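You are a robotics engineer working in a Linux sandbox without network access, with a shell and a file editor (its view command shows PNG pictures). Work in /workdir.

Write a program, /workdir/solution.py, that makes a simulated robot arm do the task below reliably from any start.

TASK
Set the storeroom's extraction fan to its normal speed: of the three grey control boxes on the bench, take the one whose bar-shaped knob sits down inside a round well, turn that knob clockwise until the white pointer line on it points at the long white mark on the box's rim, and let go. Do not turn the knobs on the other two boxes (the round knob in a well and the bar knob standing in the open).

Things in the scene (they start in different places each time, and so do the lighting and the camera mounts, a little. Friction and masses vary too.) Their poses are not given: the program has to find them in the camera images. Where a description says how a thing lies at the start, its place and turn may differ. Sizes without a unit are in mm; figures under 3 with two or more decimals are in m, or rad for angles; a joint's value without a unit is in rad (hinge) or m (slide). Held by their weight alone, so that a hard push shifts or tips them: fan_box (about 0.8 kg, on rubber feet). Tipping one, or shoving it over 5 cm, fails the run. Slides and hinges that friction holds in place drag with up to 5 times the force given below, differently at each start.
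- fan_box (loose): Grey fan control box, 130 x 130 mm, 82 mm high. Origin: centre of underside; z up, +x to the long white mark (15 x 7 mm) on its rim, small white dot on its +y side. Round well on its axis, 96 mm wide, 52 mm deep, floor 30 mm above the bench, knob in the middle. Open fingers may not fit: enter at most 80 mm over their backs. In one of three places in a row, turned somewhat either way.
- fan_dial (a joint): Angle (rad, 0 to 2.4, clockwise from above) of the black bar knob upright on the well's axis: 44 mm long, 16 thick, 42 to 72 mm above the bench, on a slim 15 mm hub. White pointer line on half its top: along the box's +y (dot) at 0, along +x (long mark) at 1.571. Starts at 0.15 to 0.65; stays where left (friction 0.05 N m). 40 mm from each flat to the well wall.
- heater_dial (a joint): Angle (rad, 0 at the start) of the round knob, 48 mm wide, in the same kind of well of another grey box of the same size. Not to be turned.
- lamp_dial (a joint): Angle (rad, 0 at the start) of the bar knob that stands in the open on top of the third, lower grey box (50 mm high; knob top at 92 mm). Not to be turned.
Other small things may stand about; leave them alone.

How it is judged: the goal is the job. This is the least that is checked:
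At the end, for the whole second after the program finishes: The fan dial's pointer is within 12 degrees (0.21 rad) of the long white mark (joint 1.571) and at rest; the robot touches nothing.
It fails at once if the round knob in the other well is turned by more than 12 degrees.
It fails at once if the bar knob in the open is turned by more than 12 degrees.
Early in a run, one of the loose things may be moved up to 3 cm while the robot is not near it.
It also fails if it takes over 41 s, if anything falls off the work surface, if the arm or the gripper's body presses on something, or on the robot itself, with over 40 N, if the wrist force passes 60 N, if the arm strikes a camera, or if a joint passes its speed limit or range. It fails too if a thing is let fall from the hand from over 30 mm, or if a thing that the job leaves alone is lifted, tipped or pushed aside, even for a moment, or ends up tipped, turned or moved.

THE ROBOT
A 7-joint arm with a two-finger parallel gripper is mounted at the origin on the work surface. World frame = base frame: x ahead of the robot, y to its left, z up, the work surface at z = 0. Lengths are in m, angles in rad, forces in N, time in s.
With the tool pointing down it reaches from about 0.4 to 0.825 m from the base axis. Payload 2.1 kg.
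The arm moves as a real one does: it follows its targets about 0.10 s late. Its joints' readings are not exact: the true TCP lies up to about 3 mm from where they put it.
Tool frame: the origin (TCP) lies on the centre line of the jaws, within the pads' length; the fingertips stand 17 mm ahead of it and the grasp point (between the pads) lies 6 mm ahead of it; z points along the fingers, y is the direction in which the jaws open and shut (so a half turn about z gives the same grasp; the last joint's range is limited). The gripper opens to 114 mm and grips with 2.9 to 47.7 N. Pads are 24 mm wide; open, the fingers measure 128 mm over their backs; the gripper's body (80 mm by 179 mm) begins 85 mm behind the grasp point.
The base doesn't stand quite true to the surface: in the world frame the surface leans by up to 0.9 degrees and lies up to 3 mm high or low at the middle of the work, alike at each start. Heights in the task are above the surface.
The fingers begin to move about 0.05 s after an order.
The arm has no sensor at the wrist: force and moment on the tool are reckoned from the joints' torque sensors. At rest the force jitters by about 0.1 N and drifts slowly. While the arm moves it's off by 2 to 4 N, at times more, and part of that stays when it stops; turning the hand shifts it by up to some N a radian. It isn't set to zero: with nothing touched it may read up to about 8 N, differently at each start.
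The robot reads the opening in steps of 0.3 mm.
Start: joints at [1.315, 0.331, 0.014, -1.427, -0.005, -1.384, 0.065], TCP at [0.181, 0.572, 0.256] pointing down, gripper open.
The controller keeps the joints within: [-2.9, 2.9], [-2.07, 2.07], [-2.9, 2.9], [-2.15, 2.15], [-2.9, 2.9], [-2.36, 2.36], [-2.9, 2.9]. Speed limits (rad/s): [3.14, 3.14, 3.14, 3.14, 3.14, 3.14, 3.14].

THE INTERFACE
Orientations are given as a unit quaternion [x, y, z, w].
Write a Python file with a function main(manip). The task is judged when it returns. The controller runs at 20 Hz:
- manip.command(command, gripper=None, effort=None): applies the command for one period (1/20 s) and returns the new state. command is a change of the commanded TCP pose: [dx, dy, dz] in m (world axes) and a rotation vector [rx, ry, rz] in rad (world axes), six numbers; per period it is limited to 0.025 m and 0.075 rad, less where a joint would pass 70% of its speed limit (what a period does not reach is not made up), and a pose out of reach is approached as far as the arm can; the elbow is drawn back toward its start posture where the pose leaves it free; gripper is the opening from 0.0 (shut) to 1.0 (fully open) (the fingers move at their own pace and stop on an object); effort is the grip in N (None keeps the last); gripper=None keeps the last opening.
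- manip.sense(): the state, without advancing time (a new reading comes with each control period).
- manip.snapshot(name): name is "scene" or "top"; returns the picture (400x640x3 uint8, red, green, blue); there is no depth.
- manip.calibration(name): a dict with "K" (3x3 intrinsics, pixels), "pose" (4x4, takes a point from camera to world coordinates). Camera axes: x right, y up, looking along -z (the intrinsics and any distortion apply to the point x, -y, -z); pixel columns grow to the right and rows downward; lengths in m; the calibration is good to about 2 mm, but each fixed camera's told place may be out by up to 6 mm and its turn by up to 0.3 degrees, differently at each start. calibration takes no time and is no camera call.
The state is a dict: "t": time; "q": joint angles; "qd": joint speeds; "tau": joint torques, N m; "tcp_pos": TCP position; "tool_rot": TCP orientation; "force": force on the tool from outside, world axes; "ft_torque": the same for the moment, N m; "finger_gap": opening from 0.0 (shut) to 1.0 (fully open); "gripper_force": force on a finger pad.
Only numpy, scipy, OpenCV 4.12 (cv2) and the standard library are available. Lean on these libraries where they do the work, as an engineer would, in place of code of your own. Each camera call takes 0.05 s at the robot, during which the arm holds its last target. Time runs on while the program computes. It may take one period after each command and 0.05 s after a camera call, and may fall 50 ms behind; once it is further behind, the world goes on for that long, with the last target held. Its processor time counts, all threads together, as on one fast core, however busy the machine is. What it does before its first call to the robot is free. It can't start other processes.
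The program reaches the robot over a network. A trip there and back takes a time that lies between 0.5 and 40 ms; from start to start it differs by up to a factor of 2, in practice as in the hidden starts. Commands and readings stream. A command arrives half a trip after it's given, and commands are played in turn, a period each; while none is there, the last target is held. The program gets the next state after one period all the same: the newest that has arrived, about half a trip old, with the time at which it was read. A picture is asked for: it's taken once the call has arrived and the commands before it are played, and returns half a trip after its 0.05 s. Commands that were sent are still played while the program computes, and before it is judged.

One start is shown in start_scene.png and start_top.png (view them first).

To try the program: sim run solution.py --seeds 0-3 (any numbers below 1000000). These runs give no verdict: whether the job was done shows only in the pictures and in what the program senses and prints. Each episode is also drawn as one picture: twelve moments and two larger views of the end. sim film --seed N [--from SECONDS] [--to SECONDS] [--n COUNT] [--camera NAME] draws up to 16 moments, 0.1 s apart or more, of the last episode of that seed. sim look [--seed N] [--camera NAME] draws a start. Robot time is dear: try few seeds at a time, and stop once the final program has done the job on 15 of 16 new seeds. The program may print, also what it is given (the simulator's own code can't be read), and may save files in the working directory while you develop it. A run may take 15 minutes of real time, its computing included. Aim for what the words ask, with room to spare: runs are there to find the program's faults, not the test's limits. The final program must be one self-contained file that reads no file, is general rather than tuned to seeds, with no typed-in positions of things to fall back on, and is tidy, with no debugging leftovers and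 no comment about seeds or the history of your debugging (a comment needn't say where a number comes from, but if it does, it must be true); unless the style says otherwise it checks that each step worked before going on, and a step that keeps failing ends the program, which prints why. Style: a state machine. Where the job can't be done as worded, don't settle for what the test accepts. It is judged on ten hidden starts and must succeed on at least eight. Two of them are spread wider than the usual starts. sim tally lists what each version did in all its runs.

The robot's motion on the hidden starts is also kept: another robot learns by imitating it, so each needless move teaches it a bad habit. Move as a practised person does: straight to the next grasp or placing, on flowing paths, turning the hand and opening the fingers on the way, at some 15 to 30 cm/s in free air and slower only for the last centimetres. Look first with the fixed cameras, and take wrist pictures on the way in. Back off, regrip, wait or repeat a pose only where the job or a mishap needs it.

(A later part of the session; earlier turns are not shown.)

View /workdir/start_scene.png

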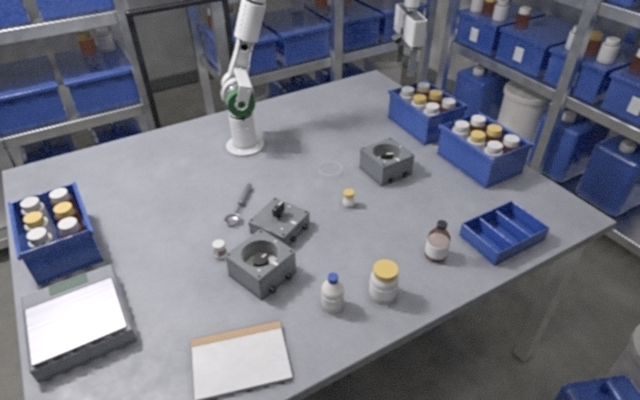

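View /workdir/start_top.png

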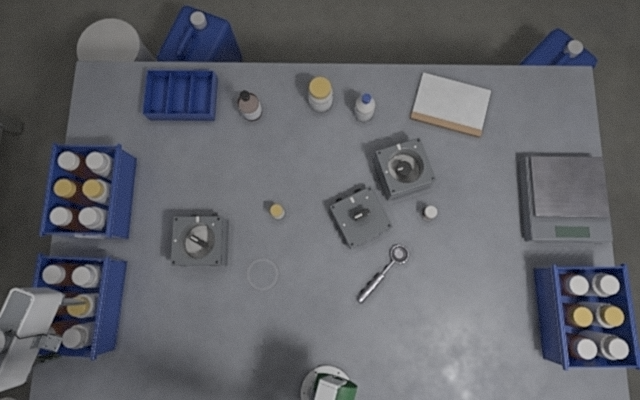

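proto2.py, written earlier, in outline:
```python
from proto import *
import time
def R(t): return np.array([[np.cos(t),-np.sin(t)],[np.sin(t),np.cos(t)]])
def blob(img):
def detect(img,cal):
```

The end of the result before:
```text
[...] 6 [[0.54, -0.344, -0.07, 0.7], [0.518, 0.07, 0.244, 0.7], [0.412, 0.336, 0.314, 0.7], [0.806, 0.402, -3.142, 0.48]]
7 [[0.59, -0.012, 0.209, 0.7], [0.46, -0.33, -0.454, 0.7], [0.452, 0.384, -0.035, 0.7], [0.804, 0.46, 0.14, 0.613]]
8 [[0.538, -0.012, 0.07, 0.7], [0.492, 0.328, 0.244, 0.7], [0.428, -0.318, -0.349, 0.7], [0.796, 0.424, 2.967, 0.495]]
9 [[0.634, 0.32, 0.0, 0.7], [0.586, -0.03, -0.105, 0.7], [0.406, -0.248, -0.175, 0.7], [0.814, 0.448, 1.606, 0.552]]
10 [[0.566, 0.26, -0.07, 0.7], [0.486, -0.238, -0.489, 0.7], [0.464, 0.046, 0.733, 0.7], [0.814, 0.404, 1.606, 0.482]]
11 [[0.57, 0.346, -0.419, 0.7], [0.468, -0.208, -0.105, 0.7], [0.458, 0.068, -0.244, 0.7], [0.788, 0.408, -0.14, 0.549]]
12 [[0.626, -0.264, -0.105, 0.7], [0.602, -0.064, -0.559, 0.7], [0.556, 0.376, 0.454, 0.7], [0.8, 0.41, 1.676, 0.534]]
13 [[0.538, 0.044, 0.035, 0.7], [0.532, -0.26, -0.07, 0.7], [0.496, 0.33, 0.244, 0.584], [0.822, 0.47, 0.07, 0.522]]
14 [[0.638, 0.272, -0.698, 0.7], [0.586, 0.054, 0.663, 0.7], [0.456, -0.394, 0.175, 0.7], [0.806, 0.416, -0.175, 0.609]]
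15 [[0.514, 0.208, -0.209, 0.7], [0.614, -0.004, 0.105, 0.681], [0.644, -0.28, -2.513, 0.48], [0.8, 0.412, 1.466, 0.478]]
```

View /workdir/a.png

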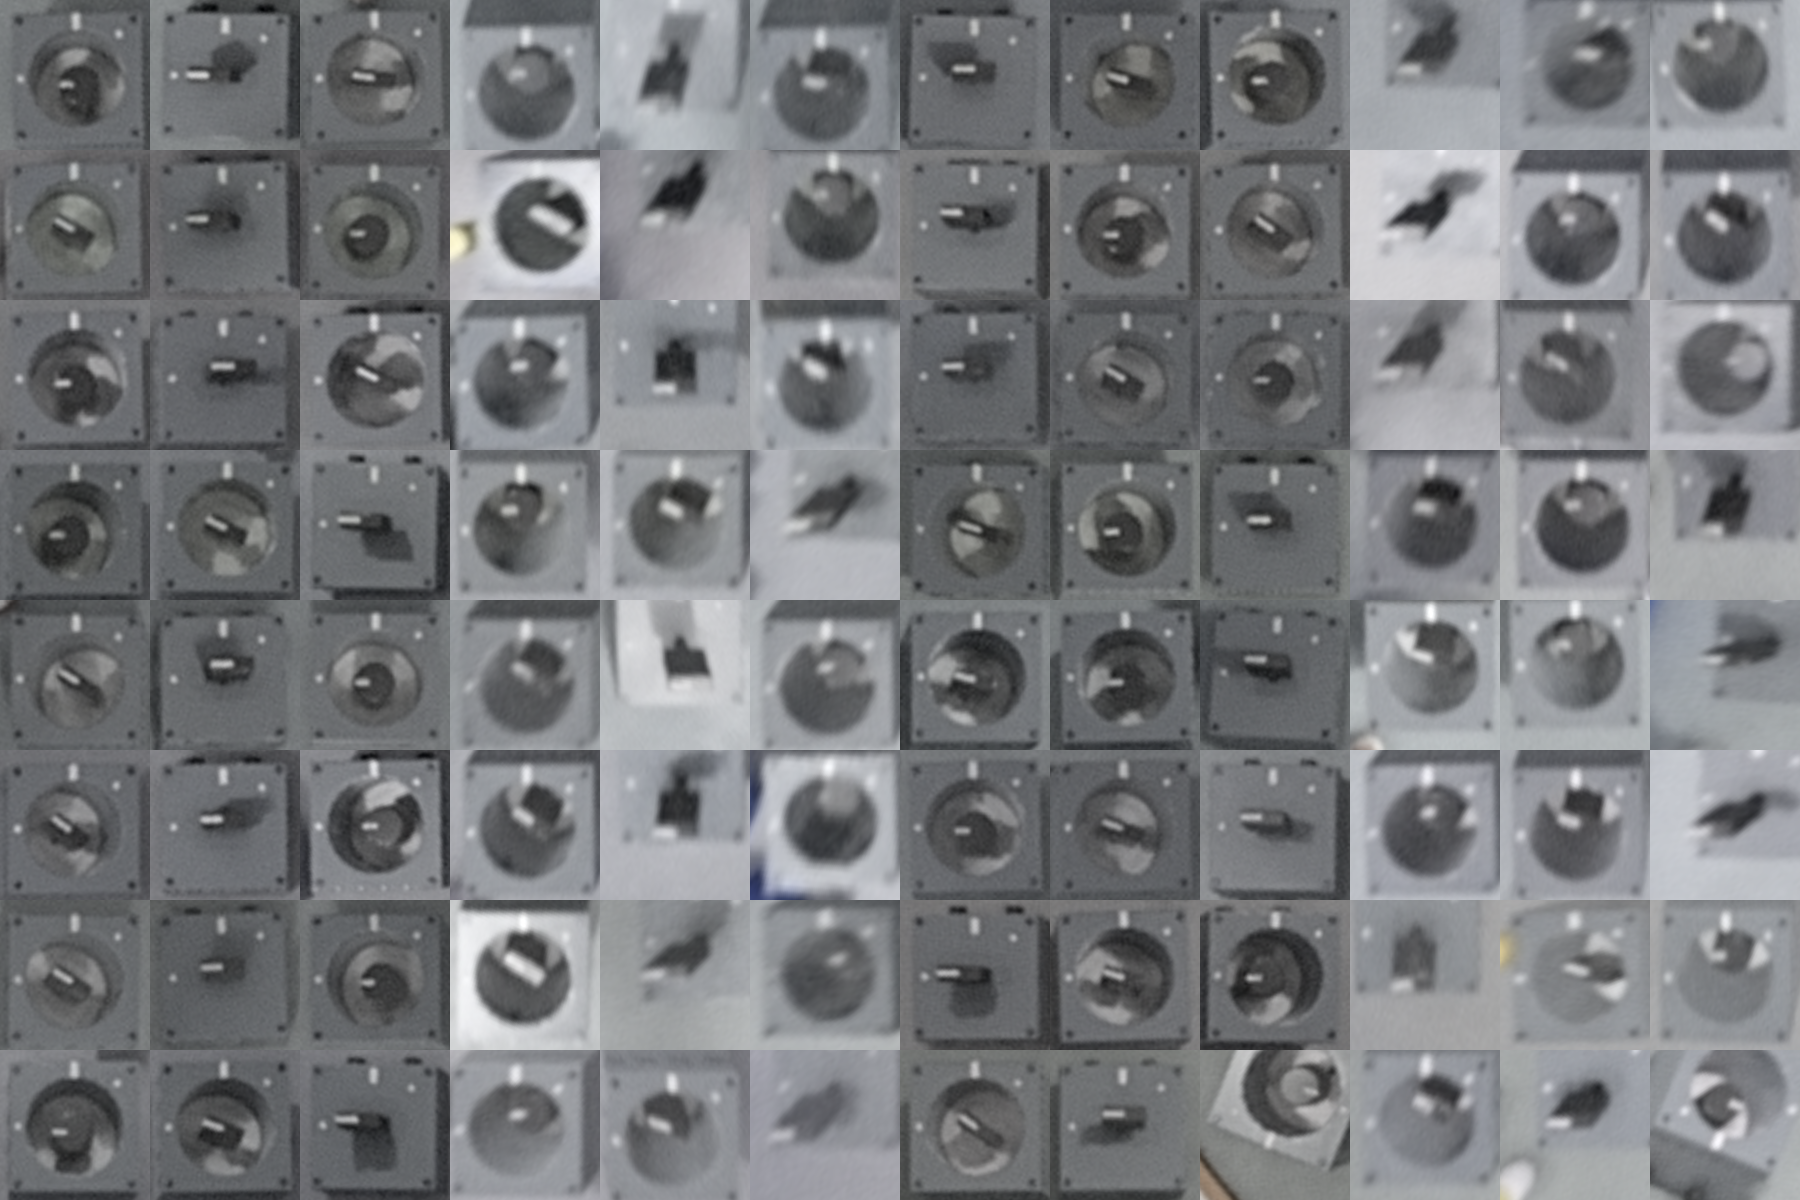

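```bash
cd /workdir; cat > p3.py <<'E'
from proto2 import *
D=pickle.load(open('det.pkl','rb'))
o=[]
for i,b in((15,(.6,-.283,.24)),(5,D[5][2]),(12,D[12][1]),(13,D[13][2]),(14,D[14][1])):
    d=pickle.load(open(f'data/s{i}.pkl','rb'))
    o.append(np.vstack([crop(np.mean(d[c],0).astype('u1'),d[c+'_cal'],np.array(b[:3]),.082,.0005,.085) for c in('top','scene')]))
cv2.imwrite('a.png',np.hstack(o)[:,:,::-1])
E
python3 p3.py
```

View /workdir/a.png

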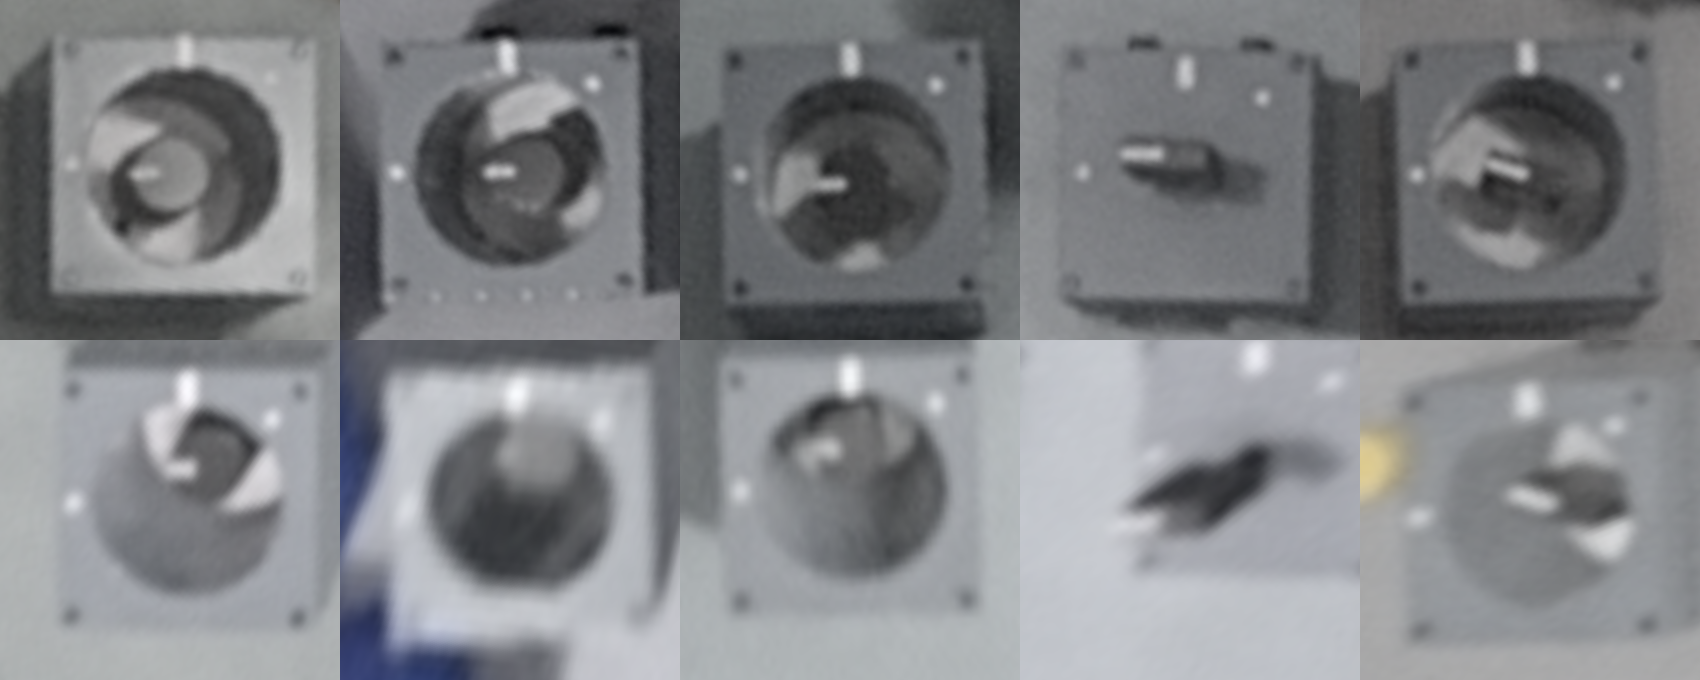

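```bash
cd /workdir; cat > vis.py <<'E'
import cv2
import numpy as np
from scipy.spatial.transform import Rotation

cv2.setNumThreads(1)

# The fan box and its knob (m, rad).
LID_Z, LID_HALF, WELL_R = 0.082, 0.065, 0.048
KNOB_Z, BAR_LENGTH, BAR_THICKNESS, ROUND_R = 0.072, 0.044, 0.016, 0.024
RIM_R = 0.056                   # how far the rim's marks lie from the axis
DIAL_END = 2.4


def wrap(angle):
    return (angle + np.pi) % (2 * np.pi) - np.pi


def heading(angle):
    return np.stack([np.cos(angle), np.sin(angle)], -1)


class Pattern:
    """A flat figure: edge points with their normals' angles, and light (+) or dark (-) spots."""

    def __init__(self, edges=(), spots=(), edge_weight=1.0):
        edges, spots = np.reshape(edges, (-1, 3)), np.reshape(spots, (-1, 3))
        self.points = np.vstack([edges[:, :2], spots[:, :2]])
        self.normals = np.r_[edges[:, 2], np.zeros(len(spots))]
        self.edge_weights = np.r_[np.full(len(edges), edge_weight / max(len(edges), 1)), np.zeros(len(spots))]
        self.spot_weights = np.r_[np.zeros(len(edges)), spots[:, 2] / max(np.abs(spots[:, 2]).sum(), 1)]


def circle_edges(radius, count):
    angles = np.linspace(0, 2 * np.pi, count, endpoint=False)
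    return np.c_[radius * heading(angles), angles]


def rectangle_edges(half_x, half_y, count_x, count_y):
    along_x = np.linspace(-half_x, half_x, count_x + 2)[1:-1]
    along_y = np.linspace(-half_y, half_y, count_y + 2)[1:-1]
    return np.array([(x, side * half_y, np.pi / 2) for x in along_x for side in (-1, 1)]
                    + [(side * half_x, y, 0.0) for y in along_y for side in (-1, 1)])


LID = Pattern(
    edges=np.vstack([circle_edges(WELL_R, 32), rectangle_edges(LID_HALF, LID_HALF, 8, 8)]),
    spots=[(RIM_R + d, 0, 1) for d in (-0.004, 0, 0.004)]
    + [(*RIM_R * heading(np.pi / 2 - dial), 1) for dial in (0, DIAL_END)]
    + [(x * RIM_R, y * RIM_R, -0.7) for x in (-1, 1) for y in (-1, 1)],
    edge_weight=2.0)
WELL = Pattern(edges=circle_edges(WELL_R, 32))
ROUND_KNOB = Pattern(edges=circle_edges(ROUND_R, 24))
BAR_KNOB = Pattern(edges=rectangle_edges(BAR_LENGTH / 2, BAR_THICKNESS / 2, 8, 2))
POINTER = Pattern(spots=[(r, 0, 1) for r in np.linspace(0.003, 0.018, 8)])


class Camera:
    def __init__(self, calibration):
        self.K, self.pose = np.asarray(calibration["K"]), np.asarray(calibration["pose"])
        self.centre = self.pose[:3, 3]

    def plane_to_image(self, z):
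        """Homography from (x, y) on the level plane at height z to pixels."""
        plane = np.c_[[1, 0, 0], [0, 1, 0], [0, 0, z] - self.centre]
        return self.K @ np.diag([1, -1, -1]) @ self.pose[:3, :3].T @ plane


class PlaneView:
    """A picture laid flat on a level plane, as maps of edge direction and of small spots."""
    PIXEL = 0.0015

    def __init__(self, camera, image, z, low, high):
        self.low = np.asarray(low, float)
        size = np.ceil((np.asarray(high) - self.low) / self.PIXEL).astype(int)
        grid = np.array([[self.PIXEL, 0, self.low[0]], [0, self.PIXEL, self.low[1]], [0, 0, 1]])
        grey = cv2.warpPerspective(
            cv2.cvtColor(image, cv2.COLOR_RGB2GRAY), camera.plane_to_image(z) @ grid, tuple(size.tolist()),
            flags=cv2.INTER_CUBIC | cv2.WARP_INVERSE_MAP, borderMode=cv2.BORDER_REPLICATE)
        light = cv2.GaussianBlur(np.log(grey + np.float32(10)), (0, 0), 0.9)
        gx, gy = (cv2.Sobel(light, -1, *order, scale=1 / 8) for order in ((1, 0), (0, 1)))
        steepness = np.hypot(gx, gy) + 1e-6
        scale = 1 / (steepness * (steepness + 0.03))
        spot = light - np.log(cv2.medianBlur(grey, 13) + np.float32(10))
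        # Doubling the gradient's angle makes an edge count alike whichever side is lighter.
        self.maps = cv2.merge([(gx * gx - gy * gy) * scale, 2 * gx * gy * scale, spot / (np.abs(spot) + 0.2)])

    @classmethod
    def around(cls, camera, image, z, centre, reach):
        return cls(camera, image, z, centre[:2] - reach, centre[:2] + reach)

    def scores(self, pattern, places, yaw):
        """How well the pattern, turned by yaw, matches at each of the places."""
        points = pattern.points @ heading(np.array([yaw, yaw + np.pi / 2]))
        pixels = ((places - self.low) / self.PIXEL).astype(np.float32)[:, None] + (points / self.PIXEL).astype(np.float32)
        weights = np.c_[pattern.edge_weights[:, None] * heading(2 * (pattern.normals + yaw)), pattern.spot_weights]
        samples = cv2.remap(self.maps, pixels, None, cv2.INTER_LINEAR)
        return samples.reshape(len(places), -1) @ weights.ravel().astype(np.float32)

    def fit(self, pattern, guess, reach, turn, step=0.003, turn_step=0.06):
        """The best (x, y, yaw) within reach and turn of the guess, coarse to fine, and its score."""
        pose = np.array(guess, float)
        for _ in range(4):
            count, turn_count = int(round(reach / step)), int(round(turn / turn_step))
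            places = pose[:2] + step * np.mgrid[-count:count + 1, -count:count + 1].reshape(2, -1).T
            yaws = pose[2] + turn_step * np.arange(-turn_count, turn_count + 1)
            scores = np.array([self.scores(pattern, places, yaw) for yaw in yaws])
            i, j = np.unravel_index(scores.argmax(), scores.shape)
            pose = np.r_[places[j], yaws[i]]
            step, turn_step = step / 2.5, turn_step / 2.5
            reach, turn = min(reach, 2 * step), min(turn, 2 * turn_step)
        return pose, float(scores.max())

    def score_map(self, pattern):
        """The unturned pattern's edge score at every pixel."""
        half = int(np.abs(pattern.points).max() / self.PIXEL) + 2
        columns, rows = (np.rint(pattern.points / self.PIXEL).astype(int) + half).T
        total = 0
        for channel, weights in enumerate((pattern.edge_weights[:, None] * heading(2 * pattern.normals)).T):
            kernel = np.zeros((2 * half + 1,) * 2, np.float32)
            kernel[rows, columns] = weights
            total = total + cv2.filter2D(self.maps[..., channel], -1, kernel)
        return total
E
cat > t1.py <<'E'
from vis import *
import pickle,time
from proto2 import crop
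res=[];rows=[]
for i in range(16):
    d=pickle.load(open(f'data/s{i}.pkl','rb'));t=time.process_time()
    C={n:Camera(d[n+'_cal']) for n in('top','scene')};I={n:d[n][0] for n in C}
    V={n:PlaneView(C[n],I[n],LID_Z,(.2,-.65),(.9,.65)) for n in C}
    M=V['top'].score_map(WELL)+cv2.dilate(V['scene'].score_map(WELL),np.ones((21,21)))
    print('seed',i)
    for k in range(4):
        _,v,_,p=cv2.minMaxLoc(M);cv2.circle(M,p,50,-9,-1)
        xy=V['top'].low+np.array(p)*.0015
        pt,st=V['top'].fit(LID,[*xy,0],.006,1.5)
        ps,ss=V['scene'].fit(LID,pt,.021,.06)
        s=f'  {v:.2f} {pt.round(3)} top {st:.2f} sc {ss:.2f} d {((ps-pt)*[1e3,1e3,57.3]).round(1)}'
        if k<2:
          for n,p in(('top',pt),('scene',ps)):
            K=PlaneView.around(C[n],I[n],KNOB_Z,p,.05)
            pp,sp=K.fit(POINTER,[*p[:2],pt[2]+1.2],0,.8)
            pb,sb=K.fit(BAR_KNOB,[*p[:2],pt[2]+1.17],0.001,.3,step=.001)
            pr,sr=K.fit(ROUND_KNOB,p,0.002,0,step=.001)
            s+=f' | dial {1.571+pt[2]-pp[2]:.2f} {sp:.2f} bar {1.571+pt[2]-pb[2]:.2f} {sb:.2f} rnd {sr:.2f}'
          rows.append(np.vstack([crop(I['top'],d['top_cal'],pt,.072,.0007,.035),crop(I['scene'],d['scene_cal'],ps,.072,.0007,.035)]))
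        print(s)
print(time.process_time()-t)
cv2.imwrite('a.png',np.vstack([np.hstack(rows[:16]),np.hstack(rows[16:])])[:,:,::-1])
E
python3 t1.py
```

View /workdir/a.png

```text
seed 0
  1.23 [ 0.641 -0.039 -0.328] top 1.62 sc 1.56 d [-13.5   4.6   0. ] | dial -0.22 0.69 bar 0.08 0.29 rnd 0.20 | dial 0.81 0.41 bar 0.41 0.23 rnd 0.29
  1.09 [ 0.435 -0.192 -0.013] top 1.46 sc 1.37 d [-16.    4.2  -0.2] | dial 0.13 0.74 bar 0.03 0.68 rnd 0.11 | dial -0.06 0.55 bar 0.18 0.55 rnd 0.24
  0.68 [ 0.834  0.416 -1.268] top 0.57 sc 0.50 d [ -9.8 -21.   -0.6]
  0.59 [0.797 0.483 0.056] top 0.68 sc 0.39 d [21.3 -8.6 -6.4]
seed 1
  1.13 [0.569 0.047 0.563] top 1.35 sc 1.40 d [ 11.5 -13.2   3.1] | dial 0.53 0.68 bar 0.58 0.62 rnd 0.25 | dial 0.44 0.44 bar 0.50 0.76 rnd 0.25
  1.05 [ 0.451 -0.248 -0.25 ] top 1.48 sc 1.45 d [ 11.1 -11.5  -0.3] | dial -0.17 0.62 bar 0.12 0.25 rnd 0.20 | dial 0.76 0.36 bar 0.78 0.30 rnd 0.09
  0.68 [ 0.767  0.186 -0.04 ] top 0.52 sc 0.25 d [11.  -9.5  2.6]
  0.68 [ 0.442  0.639 -0.91 ] top 0.50 sc 0.28 d [-3.5 18.  -3.3]
seed 2
  1.09 [ 0.431  0.192 -0.696] top 1.51 sc 1.19 d [-5.   4.  -1.7] | dial 0.39 0.77 bar 0.60 0.51 rnd 0.10 | dial 0.33 0.50 bar 0.41 0.51 rnd 0.25
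  1.08 [0.593 0.002 0.026] top 1.53 sc 1.55 d [-6.7  5.7  0.6] | dial -0.29 0.66 bar 0.58 0.20 rnd 0.11 | dial 0.66 0.57 bar 0.75 0.20 rnd 0.15
  0.71 [ 0.299  0.642 -0.304] top 0.58 sc 0.26 d [-18.   20.5  -0.8]
  0.69 [ 0.231 -0.647  0.495] top 0.33 sc 0.37 d [11.5 13.2  3.9]
seed 3
  1.05 [ 0.469 -0.091  0.024] top 1.59 sc 1.45 d [3.  0.7 0. ] | dial 0.42 0.73 bar 0.55 0.65 rnd 0.33 | dial 0.34 0.57 bar 0.29 0.62 rnd 0.31
  0.94 [ 0.556 -0.333  1.296] top 0.82 sc 1.36 d [ 16.7 -14.5   7.7] | dial 0.25 -0.08 bar 0.08 0.12 rnd 0.48 | dial 0.53 0.02 bar 0.40 0.26 rnd 0.14
  0.75 [ 0.235 -0.649  0.558] top 0.35 sc 0.41 d [ 6.   6.  -1.8]
  0.67 [ 0.438  0.645 -1.416] top 0.66 sc 0.28 d [-24.7  12.7   2.1]
seed 4
  1.03 [ 0.505 -0.039  0.116] top 1.22 sc 1.51 d [-6.2 -3.   0.2] | dial -0.16 0.66 bar 0.25 0.31 rnd 0.52 | dial 0.62 0.47 bar 0.57 0.16 rnd 0.09
  0.87 [ 0.636  0.192 -0.106] top 1.27 sc 1.40 d [-4.8  0.   0.6] | dial 0.59 0.68 bar 0.51 0.60 rnd 0.01 | dial 0.36 0.50 bar 0.60 0.49 rnd 0.26
  0.74 [ 0.199 -0.644  1.374] top 0.46 sc 0.28 d [-14.8   8.    0.6]
  0.59 [ 0.832  0.372 -1.007] top 0.46 sc 0.48 d [-5.5  0.5  1.2]
seed 5
  1.32 [ 0.448  0.42  -0.366] top 1.74 sc 1.50 d [ 2.3 -6.   0. ] | dial -0.01 0.72 bar 0.09 0.33 rnd 0.25 | dial 0.60 0.21 bar 0.30 0.22 rnd 0.15
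  0.98 [ 0.547 -0.3    0.251] top 1.51 sc 1.53 d [-1.2 -4.8  0.6] | dial 0.56 0.69 bar 0.72 0.62 rnd 0.30 | dial 0.48 0.58 bar 0.63 0.62 rnd 0.17
  0.79 [ 0.449  0.645 -1.37 ] top 0.61 sc 0.31 d [-13.   19.8   4.8]
  0.78 [ 0.198 -0.647  1.305] top 0.48 sc 0.33 d [-0.8 13.8 -0.1]
seed 6
  1.17 [ 0.536 -0.343 -0.071] top 1.32 sc 1.45 d [3.4 0.9 0.6] | dial 0.53 0.70 bar 0.75 0.57 rnd 0.31 | dial 0.39 0.42 bar 0.56 0.77 rnd 0.26
  0.99 [0.41  0.335 0.34 ] top 1.42 sc 1.36 d [ 4.8 -0.2  0.2] | dial -0.16 0.65 bar 0.03 0.24 rnd 0.27 | dial 0.52 0.41 bar 0.74 0.19 rnd 0.07
  0.59 [ 0.2    0.649 -1.571] top 0.36 sc 0.10 d [-21.9  18.3   2.8]
  0.59 [ 0.205 -0.653  1.442] top 0.33 sc 0.35 d [19.3  3.8  6.7]
seed 7
  1.21 [ 0.589 -0.01   0.216] top 1.63 sc 1.44 d [-4.6  6.9 -1. ] | dial -0.21 0.65 bar 0.14 0.33 rnd 0.26 | dial 0.71 0.53 bar 0.54 0.20 rnd 0.16
  1.00 [ 0.46  -0.329 -0.434] top 1.66 sc 1.26 d [-10.8   6.9  -0.6] | dial 0.37 0.73 bar 0.44 0.57 rnd 0.22 | dial 0.31 0.58 bar 0.33 0.49 rnd 0.16
  0.62 [ 0.203 -0.649  1.251] top 0.42 sc 0.34 d [22.6 10.5 -6.3]
  0.53 [ 0.203  0.631 -1.166] top 0.35 sc 0.08 d [ -5.6 -16.2   7.5]
seed 8
  1.16 [ 0.427 -0.319 -0.32 ] top 1.64 sc 1.50 d [12.   2.1 -0.3] | dial -0.14 0.61 bar 0.25 0.21 rnd 0.12 | dial 0.67 0.32 bar 0.63 0.19 rnd 0.07
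  0.82 [0.489 0.327 0.234] top 1.30 sc 1.26 d [16.8 -7.   0.8] | dial 0.21 0.74 bar 0.36 0.60 rnd 0.10 | dial 0.07 0.54 bar 0.16 0.41 rnd 0.29
  0.73 [0.522 0.651 0.049] top 0.55 sc 0.27 d [ 3.5 -5.8  4.2]
  0.68 [0.439 0.651 1.5  ] top 0.39 sc 0.29 d [-9.3 -7.3 -0.8]
seed 9
  1.23 [ 0.582 -0.028 -0.11 ] top 1.64 sc 1.65 d [-8.5  1.6  0.2] | dial -0.22 0.70 bar 0.06 0.30 rnd 0.15 | dial 0.71 0.48 bar 0.52 0.15 rnd 0.14
  1.14 [ 0.403 -0.248 -0.152] top 1.50 sc 1.39 d [-9.5  2.   0.3] | dial 0.56 0.70 bar 0.69 0.59 rnd 0.19 | dial 0.54 0.54 bar 0.65 0.55 rnd 0.19
  0.66 [0.84  0.388 0.407] top 0.56 sc 0.55 d [  2.5 -22.   -2.1]
  0.60 [ 0.839  0.484 -0.462] top 0.51 sc 0.58 d [ -9.3 -12.3  -1.4]
seed 10
  1.01 [0.463 0.045 0.734] top 1.14 sc 1.46 d [5.7 5.1 0.3] | dial -0.17 0.68 bar 0.11 0.23 rnd 0.45 | dial 0.32 0.35 bar 0.75 0.15 rnd 0.27
  0.91 [ 0.484 -0.238 -0.49 ] top 1.22 sc 1.41 d [ 5.   6.3 -0.6] | dial 0.49 0.69 bar 0.67 0.57 rnd 0.27 | dial 0.39 0.51 bar 0.54 0.55 rnd 0.10
  0.58 [ 0.598  0.635 -0.353] top 0.42 sc 0.13 d [-24.7  -5.7  -4.2]
  0.57 [0.829 0.356 0.424] top 0.48 sc 0.53 d [ 12.8 -21.2  -6.5]
seed 11
  1.32 [ 0.466 -0.21  -0.096] top 1.66 sc 1.63 d [ 1.2 -4.  -0.3] | dial -0.20 0.63 bar 0.18 0.28 rnd 0.24 | dial 0.72 0.45 bar 0.55 0.31 rnd 0.19
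  0.99 [ 0.566  0.346 -0.41 ] top 1.39 sc 1.32 d [ 5.  -6.1 -0.2] | dial 0.37 0.68 bar 0.39 0.63 rnd -0.02 | dial 0.22 0.56 bar 0.28 0.52 rnd 0.26
  0.79 [ 0.215 -0.639  0.873] top 0.36 sc 0.28 d [ -6.4 -12.3   3.8]
  0.57 [ 0.514  0.641 -0.296] top 0.37 sc 0.33 d [13.8  5.7 -3.1]
seed 12
  1.18 [ 0.624 -0.266 -0.106] top 1.80 sc 1.55 d [ 9.3 -3.9  0. ] | dial 0.22 0.69 bar 0.03 0.38 rnd 0.16 | dial 0.15 0.55 bar 0.49 0.34 rnd 0.06
  1.15 [ 0.601 -0.064 -0.54 ] top 1.74 sc 1.59 d [10.8 -6.7  0.2] | dial -0.29 0.69 bar 0.18 0.18 rnd 0.03 | dial 0.81 0.44 bar 0.37 0.06 rnd 0.11
  0.68 [ 0.43   0.641 -1.246] top 0.55 sc 0.33 d [-19.2  15.   -2.4]
  0.66 [0.599 0.646 1.224] top 0.42 sc 0.24 d [-9.   6.   3.8]
seed 13
  1.04 [0.537 0.045 0.064] top 1.52 sc 1.54 d [-3.9 -5.  -0.3] | dial -0.12 0.69 bar 0.16 0.24 rnd 0.38 | dial 0.72 0.55 bar 0.78 0.20 rnd 0.14
  0.84 [ 0.532 -0.259 -0.046] top 1.39 sc 1.43 d [-7.8 -2.  -0.3] | dial 0.30 0.70 bar 0.49 0.65 rnd 0.17 | dial 0.21 0.57 bar 0.13 0.46 rnd 0.21
  0.68 [0.842 0.457 0.904] top 0.48 sc 0.31 d [2.8 0.7 4.5]
  0.67 [ 0.281  0.648 -0.22 ] top 0.54 sc 0.27 d [ 4.7  9.3 -5.6]
seed 14
  1.03 [ 0.455 -0.393  0.166] top 1.73 sc 1.21 d [ 0.  -1.6 -0.3] | dial -0.10 0.48 bar 0.38 0.20 rnd 0.14 | dial 1.17 0.39 bar 0.09 0.21 rnd 0.00
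  0.97 [0.586 0.054 0.692] top 1.72 sc 1.08 d [ 0.8 -2.1  0.9] | dial 0.32 0.64 bar 0.71 0.37 rnd 0.25 | dial 0.25 0.57 bar 0.14 0.40 rnd 0.02
  0.62 [ 0.22  -0.645  1.287] top 0.43 sc 0.36 d [15.2 11.5  1.6]
  0.57 [ 0.761  0.04  -1.022] top 0.39 sc 0.37 d [-18.   16.8   0.1]
seed 15
  1.17 [ 0.604 -0.289  0.23 ] top 1.71 sc 1.43 d [ 2.7 -1.2  0.3] | dial -0.12 0.32 bar 0.03 0.07 rnd 0.24 | dial 0.58 0.47 bar 0.26 0.15 rnd 0.15
  0.98 [ 0.514  0.207 -0.204] top 1.57 sc 1.18 d [ 5.3 -2.   0.6] | dial 0.54 0.66 bar 0.53 0.61 rnd 0.14 | dial 0.46 0.47 bar 0.54 0.48 rnd 0.36
  0.62 [ 0.224 -0.644  1.302] top 0.42 sc 0.41 d [-12.9  19.3   5.7]
  0.54 [ 0.365  0.446 -1.182] top 0.46 sc 0.35 d [20.8  0.  -5.9]
0.2147328230000003
```

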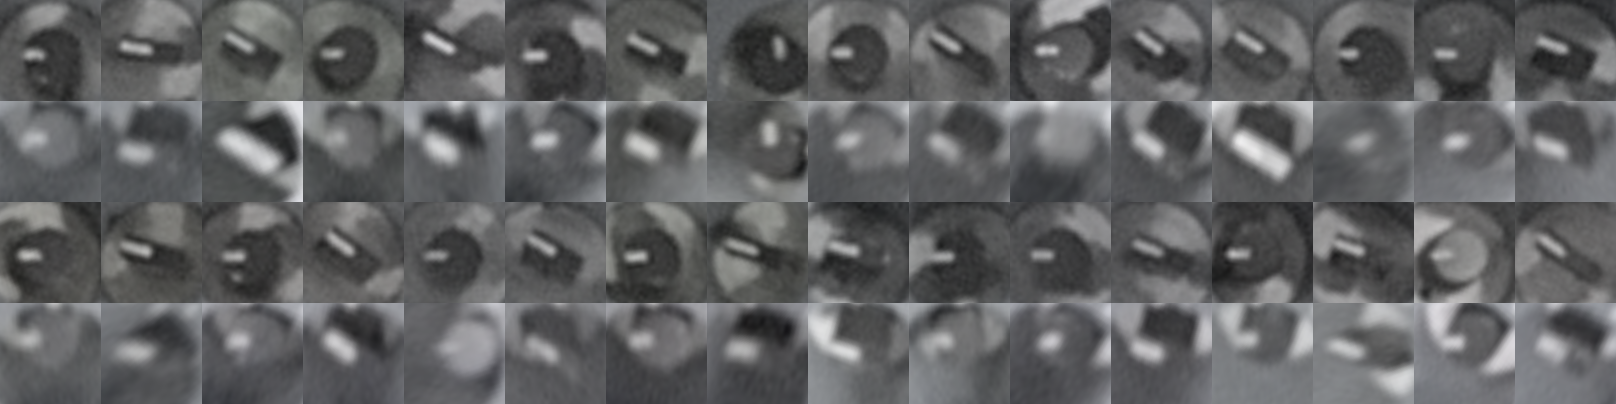

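```bash
cd /workdir; cat > ctl.py <<'E'


# ---------------------------------------------------------------- finding the box

@dataclass
class FanBox:
    centre: np.ndarray          # the well's axis at lid height, in the world
    yaw: float                  # direction of the long mark
    dial: float
    seen_at: np.ndarray         # (x, y, yaw) as the scene camera alone places it

    @property
    def pointer(self):
        return self.yaw + DIAL_GOAL - self.dial


def triangulate(cameras, poses):
    """The point nearest to every camera's line of sight and to the lid's nominal height."""
    normal = np.diag([0.0, 0.0, 1.0])
    target = np.array([0.0, 0.0, LID_Z])
    for name, pose in poses.items():
        point = np.r_[pose[:2], LID_Z]
        ray = point - cameras[name].centre
        across = np.eye(3) - np.outer(ray, ray) / (ray @ ray)
        normal += across
        target += across @ point
    return np.linalg.solve(normal, target)


def read_dial(cameras, images, poses, dial_range):
    """The dial angle that best explains a bar with a pointer on it, and that match's score."""
    dials = np.arange(*dial_range, 0.02)
    total = np.zeros(len(dials))
    for name, pose in poses.items():
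        view = PlaneView.around(cameras[name], images[name], KNOB_Z, pose, 0.05)
        total += [view.scores(BAR_KNOB, pose[None, :2], pose[2] + DIAL_GOAL - dial)[0] for dial in dials]
    return dials[total.argmax()], total.max() / len(poses)


def find_fan_box(cameras, images, dial_range):
    """Of the boxes with a well, the one that holds a bar knob; None if there is none."""
    views = {name: PlaneView(cameras[name], images[name], LID_Z, *SEARCH_AREA) for name in images}
    top, scene = views["top"], views["scene"]
    slack = np.ones((int(2 * CAMERAS_DIFFER / top.PIXEL),) * 2, np.uint8)
    wells = top.score_map(WELL) + cv2.dilate(scene.score_map(WELL), slack)
    best, best_score = None, MIN_BAR_SCORE
    for _ in range(WELL_CANDIDATES):
        pixel = cv2.minMaxLoc(wells)[3]
        cv2.circle(wells, pixel, int(LID_HALF / top.PIXEL), -1, cv2.FILLED)
        in_top, top_score = top.fit(LID, [*(top.low + top.PIXEL * np.array(pixel)), 0], 0.03, MAX_BOX_YAW)
        in_scene, scene_score = scene.fit(LID, in_top, CAMERAS_DIFFER, 0.06)
        if (top_score + scene_score) / 2 < MIN_LID_SCORE:
            continue
        poses = {"top": in_top, "scene": in_scene}
        dial, score = read_dial(cameras, images, poses, dial_range)
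        if score > best_score:
            yaw = 0.7 * in_top[2] + 0.3 * in_scene[2]
            best, best_score = FanBox(triangulate(cameras, poses), yaw, dial, in_scene), score
    return best


def track_box(camera, image, box, reach):
    """The box as a new scene picture shows it, within reach of where it was; None if it is lost."""
    view = PlaneView.around(camera, image, LID_Z, box.seen_at, reach + 0.11)
    pose, score = view.fit(LID, box.seen_at, reach, 0.36)
    if score < MIN_TRACK_SCORE:
        return None
    change = pose - box.seen_at
    return FanBox(box.centre + np.r_[change[:2], 0], box.yaw + change[2], box.dial, pose)


# ---------------------------------------------------------------- moving the arm

def pointing_down(yaw):
    """The tool pointing down with its x axis, which runs along the pads, at the given yaw."""
    return Rotation.from_euler("xz", [np.pi, yaw])


def smooth(fraction):
    fraction = np.clip(fraction, 0, 1)
    return fraction * fraction * (3 - 2 * fraction)


def timed(path, speed_limits):
    """Resample a dense path of (x, y, z, yaw) at the control period, from rest to rest."""
    steps = np.diff(path, axis=0)
    lengths = np.maximum(np.linalg.norm(steps[:, :3], axis=1), np.abs(steps[:, 3]) * TRAVEL_SPEED / TURN_SPEED)
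    lengths = np.maximum(lengths, 1e-7)
    distance = np.r_[0, np.cumsum(lengths)]
    squared = np.broadcast_to(speed_limits, len(path)) ** 2
    squared[[0, -1]] = 0
    gain = 2 * ACCELERATION * distance
    squared = np.minimum(np.minimum.accumulate(squared - gain) + gain,
                         np.minimum.accumulate((squared + gain)[::-1])[::-1] - gain)
    speed = np.sqrt(np.maximum(squared, 1e-10))
    times = np.r_[0, np.cumsum(2 * lengths / (speed[1:] + speed[:-1]))]
    ticks = np.linspace(0, times[-1], int(np.ceil(times[-1] / PERIOD)) + 1)[1:]
    return np.column_stack([np.interp(ticks, times, column) for column in path.T])


def line(start, goal, speed):
    return timed(np.linspace(start, goal, 100), speed)


def swoop(start, grasp, lid_z):
    """One curve about the base that ends going straight down into the well."""
    def polar(pose):
        return np.array([np.hypot(*pose[:2]), np.arctan2(pose[1], pose[0]), pose[2]])

    first, mouth = polar(start), polar([*grasp[:2], lid_z + FINGERTIP + MOUTH_CLEARANCE])
    above = np.r_[mouth[:2], max(mouth[2], first[2])]
    u = np.linspace(0, 1, 300)
    radius, bearing, z = BPoly(np.array([first, (first + above) / 2, above, mouth])[:, None], [0, 1])(u).T
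    curve = np.c_[radius[:, None] * heading(bearing), z]
    along = np.r_[0, np.cumsum(np.linalg.norm(np.diff(curve, axis=0), axis=1))]
    curve = np.c_[curve, start[3] + (grasp[3] - start[3]) * smooth(along / (0.95 * along[-1]))]
    path = np.vstack([curve, np.linspace(curve[-1], grasp, 60)[1:]])
    return timed(path, np.interp(path[:, 2], [mouth[2], mouth[2] + 0.07], [ENTRY_SPEED, TRAVEL_SPEED]))


class Arm:
    """Keeps the commanded pose (x, y, z, yaw) and the newest state."""

    def __init__(self, manip):
        self.manip = manip
        self.state = manip.sense()
        self.rotation = Rotation.from_quat(self.state["tool_rot"])
        self.target = self.pose

    @property
    def pose(self):
        x_axis = Rotation.from_quat(self.state["tool_rot"]).apply([1, 0, 0])
        return np.r_[self.state["tcp_pos"], np.arctan2(x_axis[1], x_axis[0])]

    @property
    def gap(self):
        return self.state["finger_gap"] * MAX_OPENING

    @property
    def force(self):
        return np.array(self.state["force"])

    def step(self, target=None, gap=None, effort=None):
        target = self.target if target is None else np.array(target)
        rotation = pointing_down(target[3])
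        change = np.r_[target[:3] - self.target[:3], (rotation * self.rotation.inv()).as_rotvec()]
        self.target, self.rotation = target, rotation
        self.state = self.manip.command(change, gripper=None if gap is None else gap / MAX_OPENING, effort=effort)

    def follow(self, path):
        for target in path:
            self.step(target)

    def wait_for(self, condition, seconds):
        for _ in range(int(seconds / PERIOD)):
            if condition():
                return True
            self.step()
        return condition()

    def settle(self):
        return self.wait_for(lambda: np.abs(self.state["qd"]).max() < 0.02, 0.6)

    def close_fingers(self, effort):
        """Close with the given effort until the fingers stand still."""
        gaps = []
        for _ in range(int(1.5 / PERIOD)):
            self.step(gap=0.0, effort=effort)
            gaps.append(self.gap)
            if len(gaps) > 3 and gaps[-3] - gaps[-1] < 0.0004:
                break

    def hand_yaw_for(self, pointer, turn):
        """Of the two hand yaws that fit the bar, the nearer one that leaves the wrist room for the turn."""
        raise NotImplementedError
E
python3 - <<'E'
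import re
v=open('/workdir/vis.py').read()
c=open('/workdir/ctl.py').read()
c=c[:c.index('\n    def hand_yaw_for')]
c=c.replace("squared = np.broadcast_to(speed_limits, len(path)) ** 2","squared = np.full(len(path), speed_limits) ** 2")
head='''"""Turn the fan box's bar knob, down in its well, until its pointer is at the long mark.

Both fixed cameras find the boxes that have a well and pick the one with a bar in it. The hand
goes into the well half open, centres itself on the bar by touch, turns it, lets go and rises.
The scene camera checks the box on the way in and after the turn, and the pointer at the end.
"""
from dataclasses import dataclass

import cv2
import numpy as np
from scipy.interpolate import BPoly
from scipy.spatial.transform import Rotation

cv2.setNumThreads(1)

# Units are m, rad, N and s. The fan box and its knob:
LID_Z, LID_HALF, WELL_R = 0.082, 0.065, 0.048
RIM_R = 0.056                   # how far the rim's marks lie from the axis
KNOB_Z, BAR_LENGTH, BAR_THICKNESS = 0.073, 0.044, 0.016
DIAL_GOAL, DIAL_END = np.pi / 2, 2.4
DIAL_AT_START = (0.1, 0.72)

# Vision:
SEARCH_AREA = (0.2, -0.65), (0.9, 0.65)
MAX_BOX_YAW = 1.4
CAMERAS_DIFFER = 0.024          # the most by which the two cameras place a lid apart
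WELL_CANDIDATES = 5
MIN_LID_SCORE, MIN_TRACK_SCORE, MIN_BAR_SCORE = 0.9, 0.7, 0.55

# The robot:
PERIOD = 0.05
MAX_OPENING, FINGERTIP = 0.114, 0.017
WRIST_RANGE = 2.6               # of the last joint, with a margin to its limit
TRAVEL_SPEED, ENTRY_SPEED, TURN_SPEED, ACCELERATION = 0.28, 0.08, 1.1, 0.6

# The grasp:
ENTRY_GAP = 0.047               # leaves about 15 mm both to the bar and to the well's wall
MOUTH_CLEARANCE = 0.02          # fingertips over the lid where the path turns vertical
RECHECK_HEIGHT = 0.06           # fingertips over the lid when the box is looked at again
CLEAR_HEIGHT = 0.07             # fingertips over the lid after leaving the well
GRASP_DEPTH = 0.031             # fingertips below the lid
TOUCH_EFFORT, GRIP_EFFORT = 4.0, 30.0
BLOCKED_FORCE = 14.0
ATTEMPTS = 3


'''
body=v[v.index('def wrap'):]
body=body.replace('''ROUND_KNOB = Pattern(edges=circle_edges(ROUND_R, 24))
BAR_KNOB = Pattern(edges=rectangle_edges(BAR_LENGTH / 2, BAR_THICKNESS / 2, 8, 2))
POINTER = Pattern(spots=[(r, 0, 1) for r in np.linspace(0.003, 0.018, 8)])
''','''BAR_KNOB = Pattern(
    edges=rectangle_edges(BAR_LENGTH / 2, BAR_THICKNESS / 2, 8, 2),
    spots=[(r, 0, 1) for r in np.linspace(0.003, 0.018, 8)])
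''').replace("class Pattern:","# ---------------------------------------------------------------- matching figures in pictures\n\nclass Pattern:").replace("np.pi / 2 - dial","DIAL_GOAL - dial")
sm='''

# ---------------------------------------------------------------- the state machine

class Failed(Exception):
    """A step did not work."""


class FanTask:
    """Each state is a method that returns the next state, or raises Failed."""

    def __init__(self, manip):
        self.manip = manip
        self.arm = Arm(manip)
        self.cameras = {name: Camera(manip.calibration(name)) for name in ("top", "scene")}
        self.home = self.arm.target
        self.box = None
        self.dial_range = DIAL_AT_START
        self.failures = 0

    def run(self):
        state = self.locate
        while state is not None:
            try:
                state = state()
            except Failed as failure:
                self.failures += 1
                print(f"{state.__name__} failed: {failure}")
                self.leave_well()
                if self.failures >= ATTEMPTS:
                    print(f"Giving up after {self.failures} failures; the fan is not confirmed as set.")
                    return
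                state = self.locate if self.box is None else self.relocate

    def locate(self):
        images = {name: self.manip.snapshot(name) for name in self.cameras}
        self.box = find_fan_box(self.cameras, images, self.dial_range)
        if self.box is None:
            raise Failed("no box with a bar knob in a well is in sight")
        return self.enter

    def enter(self):
        """Go down into the well, looking once more on the way in case the box was moved."""
        arm = self.arm
        arm.step(gap=ENTRY_GAP, effort=GRIP_EFFORT)
        grasp = self.grasp_pose()
        path = swoop(arm.target, grasp, self.box.centre[2])
        near = np.argmax(path[:, 2] < self.tcp_height(RECHECK_HEIGHT))
        arm.follow(path[:near])
        self.track(0.042)
        path = path[near:]
        shift = self.grasp_pose() - grasp
        if np.linalg.norm(shift[:2]) > 0.003:
            path = swoop(arm.target, grasp + shift, self.box.centre[2])
        if abs(arm.gap - ENTRY_GAP) > 0.005:
            raise Failed("the fingers are not at the width that fits the well")
        free = arm.force
        for target in path:
            arm.step(target)
            if np.linalg.norm(arm.force - free) > BLOCKED_FORCE:
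                raise Failed("the fingers met something on the way into the well")
        arm.settle()
        if np.linalg.norm(arm.pose[:3] - arm.target[:3]) > 0.006:
            raise Failed("the hand did not reach the knob")
        return self.grip

    def grip(self):
        """Close lightly; if one finger meets the bar first, move over so the box is not pushed."""
        arm = self.arm
        free = arm.force
        arm.close_fingers(TOUCH_EFFORT)
        jaw = heading(arm.target[3] + np.pi / 2)
        push = (arm.force - free)[:2] @ jaw
        offset = np.clip((arm.gap - BAR_THICKNESS) / 2, 0, 0.015)
        if abs(push) > 1.5 and offset > 0.001:
            arm.follow(line(arm.target, arm.target + np.r_[np.sign(push) * offset * jaw, 0, 0], ENTRY_SPEED))
        arm.close_fingers(GRIP_EFFORT)
        self.check_hold()
        return self.turn

    def turn(self):
        """Turn the bar to the mark, giving way sideways so that the hand stays on the knob's axis."""
        arm = self.arm
        self.dial_range = (0, DIAL_END)
        goal = arm.target + [0, 0, 0, self.turn_left()]
        free, give = arm.force, np.zeros(2)
        for target in line(arm.target, goal, TRAVEL_SPEED):
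            arm.step(target + np.r_[give, 0, 0])
            load = arm.force - free
            if np.linalg.norm(load) > 2 * BLOCKED_FORCE:
                raise Failed("the knob pushes back too hard")
        arm.settle()
        self.check_hold()
        self.track(0.015)
        return self.release

    def release(self):
        self.leave_well()
        return self.verify

    def verify(self):
        image = self.track(0.015)
        dial, score = read_dial(self.cameras, {"scene": image}, {"scene": self.box.seen_at}, self.dial_range)
        print(f"The pointer is seen {np.degrees(dial - DIAL_GOAL):+.0f} degrees from the mark.", score)
        return None

    def relocate(self):
        return None

    def track(self, reach):
        image = self.manip.snapshot("scene")
        box = track_box(self.cameras["scene"], image, self.box, reach)
        if box is None:
            raise Failed("the box is no longer in sight")
        self.box = box
        return image

    def tcp_height(self, over_lid):
        return self.box.centre[2] + FINGERTIP + over_lid

    def grasp_pose(self):
        """On the well's axis, at the nearer of the two hand yaws that leave the wrist room to turn."""
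        arm, box = self.arm, self.box
        yaws = arm.target[3] + wrap(box.pointer - arm.target[3]) + np.pi * np.arange(-1, 2)
        swing = np.arctan2(box.centre[1], box.centre[0]) - np.arctan2(arm.target[1], arm.target[0])
        wrist = arm.state["q"][6] + swing - (yaws - arm.target[3])
        excess = np.maximum(np.abs(wrist), np.abs(wrist + DIAL_GOAL - box.dial)) - WRIST_RANGE
        cost = np.abs(yaws - arm.target[3]) + 100 * np.maximum(excess, 0)
        return np.r_[box.centre[:2], self.tcp_height(-GRASP_DEPTH), yaws[cost.argmin()]]

    def turn_left(self):
        """The hand's turn that brings the held bar's pointer to the mark."""
        pointer = self.box.pointer + wrap(2 * (self.arm.pose[3] - self.box.pointer)) / 2
        return wrap(self.box.yaw - pointer)

    def check_hold(self):
        if abs(self.arm.gap - BAR_THICKNESS) > 0.003:
            raise Failed(f"the fingers are {1000 * self.arm.gap:.0f} mm apart, not flat on the bar")

    def leave_well(self):
        arm = self.arm
        if self.box is None or arm.target[2] >= self.tcp_height(CLEAR_HEIGHT):
            return
        arm.step(gap=ENTRY_GAP)
        arm.wait_for(lambda: arm.gap > ENTRY_GAP - 0.012, 1.0)
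        goal = arm.target.copy()
        goal[2] = self.tcp_height(CLEAR_HEIGHT)
        arm.follow(line(arm.target, goal, TRAVEL_SPEED))
        arm.settle()


def main(manip):
    FanTask(manip).run()
'''
open('/workdir/solution.py','w').write(head+body+c+sm)
E
cat > mkdev.sh <<'E'
cp solution.py dev.py; cat >> dev.py <<'F'

import pickle
class Rec:
    def __init__(s,m): s.m=m; s.log=[]; s.img=[]; s.task=None
    def __getattr__(s,n): return getattr(s.m,n)
    def command(s,c,gripper=None,effort=None):
        import sys
        st=s.m.command(c,gripper=gripper,effort=effort)
        f=sys._getframe(); names=[]
        while f: names.append(f.f_code.co_name); f=f.f_back
        s.log.append((names[names.index('run')-1],s.task.arm.target.copy(),gripper,effort,st)); return st
    def snapshot(s,n):
        im=s.m.snapshot(n); s.img.append((n,s.m.sense()['t'],im,s.task.box and dict(s.task.box.__dict__))); return im
def main(manip):
    r=Rec(manip); t=FanTask(r); r.task=t
    try: t.run()
    finally:
        k=int(t.cameras['top'].centre[0]*1e6); print('key',k,'t',manip.sense()['t'])
        pickle.dump(dict(log=r.log,img=r.img,box=t.box and t.box.__dict__,cal={n:manip.calibration(n) for n in t.cameras}),open('data/r%d.pkl'%k,'wb'))
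F
E
cat > t2.py <<'E'
import solution as S,pickle,numpy as np,time
o=S.read_dial
def rd(*a):
    r=o(*a);print('  ',a[2]['top'].round(3),np.round(r,2),end='');return r
S.read_dial=rd
for i in range(16):
    d=pickle.load(open(f'data/s{i}.pkl','rb'));t=time.process_time()
    C={n:S.Camera(d[n+'_cal']) for n in('top','scene')}
    b=S.find_fan_box(C,{n:d[n][1] for n in C},S.DIAL_AT_START);print(' ->',b.centre.round(4),round(time.process_time()-t,2))
E
python3 t2.py
```

```text
   [ 0.641 -0.039 -0.32 ] [0.1  0.34]   [ 0.435 -0.193 -0.014] [0.1  1.14] -> [ 0.4311 -0.1918  0.0865] 0.49
   [0.57  0.047 0.58 ] [0.58 1.19]   [ 0.451 -0.248 -0.254] [0.1  0.35] -> [0.5725 0.0431 0.078 ] 0.41
   [ 0.432  0.192 -0.702] [0.5  1.08]   [0.593 0.002 0.026] [0.1  0.24] -> [0.4308 0.1927 0.0835] 0.39
   [ 0.469 -0.091  0.032] [0.52 1.16]   [ 0.573 -0.351 -0.138] [0.7  0.32] -> [ 0.4699 -0.0906  0.0813] 0.4
   [ 0.505 -0.04   0.11 ] [0.1 0.3]   [ 0.635  0.192 -0.106] [0.54 1.05] -> [0.6336 0.1911 0.083 ] 0.36
   [ 0.448  0.42  -0.36 ] [0.1  0.59]   [ 0.547 -0.301  0.257] [0.62 1.12] -> [ 0.5469 -0.3032  0.0818] 0.4
   [ 0.536 -0.343 -0.07 ] [0.62 1.15]   [0.409 0.336 0.318] [0.1  0.16] -> [ 0.5369 -0.3425  0.0813] 0.34
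   [ 0.589 -0.01   0.208] [0.1  0.36]   [ 0.461 -0.329 -0.44 ] [0.42 1.13] -> [ 0.4583 -0.3255  0.0855] 0.31
   [ 0.427 -0.319 -0.32 ] [0.1  0.28]   [0.489 0.328 0.236] [0.2  1.05] -> [0.4934 0.3284 0.0774] 0.29
   [ 0.582 -0.028 -0.114] [0.1  0.38]   [ 0.403 -0.247 -0.16 ] [0.7  1.05] -> [ 0.4004 -0.2468  0.0844] 0.32
   [0.463 0.046 0.726] [0.1  0.42]   [ 0.484 -0.238 -0.489] [0.58 1.06] -> [ 0.4859 -0.2346  0.0816] 0.28
   [ 0.465 -0.21  -0.11 ] [0.12 0.36]   [ 0.566  0.347 -0.426] [0.38 1.13] -> [0.5666 0.3453 0.0803] 0.29
   [ 0.624 -0.266 -0.11 ] [0.3  0.82]   [ 0.6   -0.065 -0.525] [0.7 0. ] -> [ 0.6276 -0.2677  0.0792] 0.3
   [0.538 0.044 0.066] [0.1  0.56]   [ 0.532 -0.259 -0.042] [0.4  1.05] -> [ 0.5296 -0.2602  0.0837] 0.35
   [ 0.456 -0.393  0.15 ] [0.7  0.13]   [0.586 0.054 0.696] [0.24 0.9 ] -> [0.5859 0.0533 0.0817] 0.35
   [ 0.604 -0.289  0.23 ] [0.7 0.1]   [ 0.514  0.207 -0.204] [0.64 0.96] -> [0.5156 0.2078 0.0806] 0.38
```

```bash
cd /workdir; sed -i 's/0.9, 0.7, 0.55/0.9, 0.7, 0.65/' solution.py; sh mkdev.sh; sim run dev.py --seeds 0,1 || sim run dev.py --seeds 0-1; cat > show.py <<'E'
import pickle,sys,numpy as np
from scipy.spatial.transform import Rotation as R
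np.set_printoptions(suppress=True,linewidth=200,precision=2)
d=pickle.load(open(f'data/r{sys.argv[1]}.pkl','rb'))
for n,t,im,b in d['img']: print(n,t,b)
print(d['box'])
for k,(n,tg,g,e,s) in enumerate(d['log']):
    if n=='enter' and tg[2]>.13 and k%5: continue
    M=R.from_quat(s['tool_rot']).as_matrix()
    print(f"{s['t']:.2f} {n:8s}",(tg[:3]*1e3).round(1),f"{tg[3]:.3f}",'err',((s['tcp_pos']-tg[:3])*1e3).round(1),f"{np.arctan2(M[1,0],M[0,0])-tg[3]:.3f} gap {s['finger_gap']*114:.1f} gf {s['gripper_force']:.1f} F",s['force'].round(1),f"Tz {s['ft_torque'][2]:.2f} q7 {s['q'][6]:.2f} qd {np.abs(s['qd']).max():.3f}")
E
```

```text
seed 0: ran (11.79 s, 0.15 s of it while the program computed)
  peaks (forces smoothed over 0.04 s; joint_speed as a share of its limit): {'wrist_N': 6.69, 'joint_speed': 0.42}
  printed:
    The pointer is seen -6 degrees from the mark. 1.099481463432312
    key 273944 t 10.4833
seed 1: ran (10.7 s, 0.17 s of it while the program computed)
  peaks (forces smoothed over 0.04 s; joint_speed as a share of its limit): {'wrist_N': 6.37, 'joint_speed': 0.33}
  printed:
    The pointer is seen +33 degrees from the mark. 1.1249788999557495
    key 255525 t 9.3833
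seed 0 drawn, picture: /workdir/pics/film_20_0.png
seed 1 drawn, picture: /workdir/pics/film_20_1.png
2 run
```

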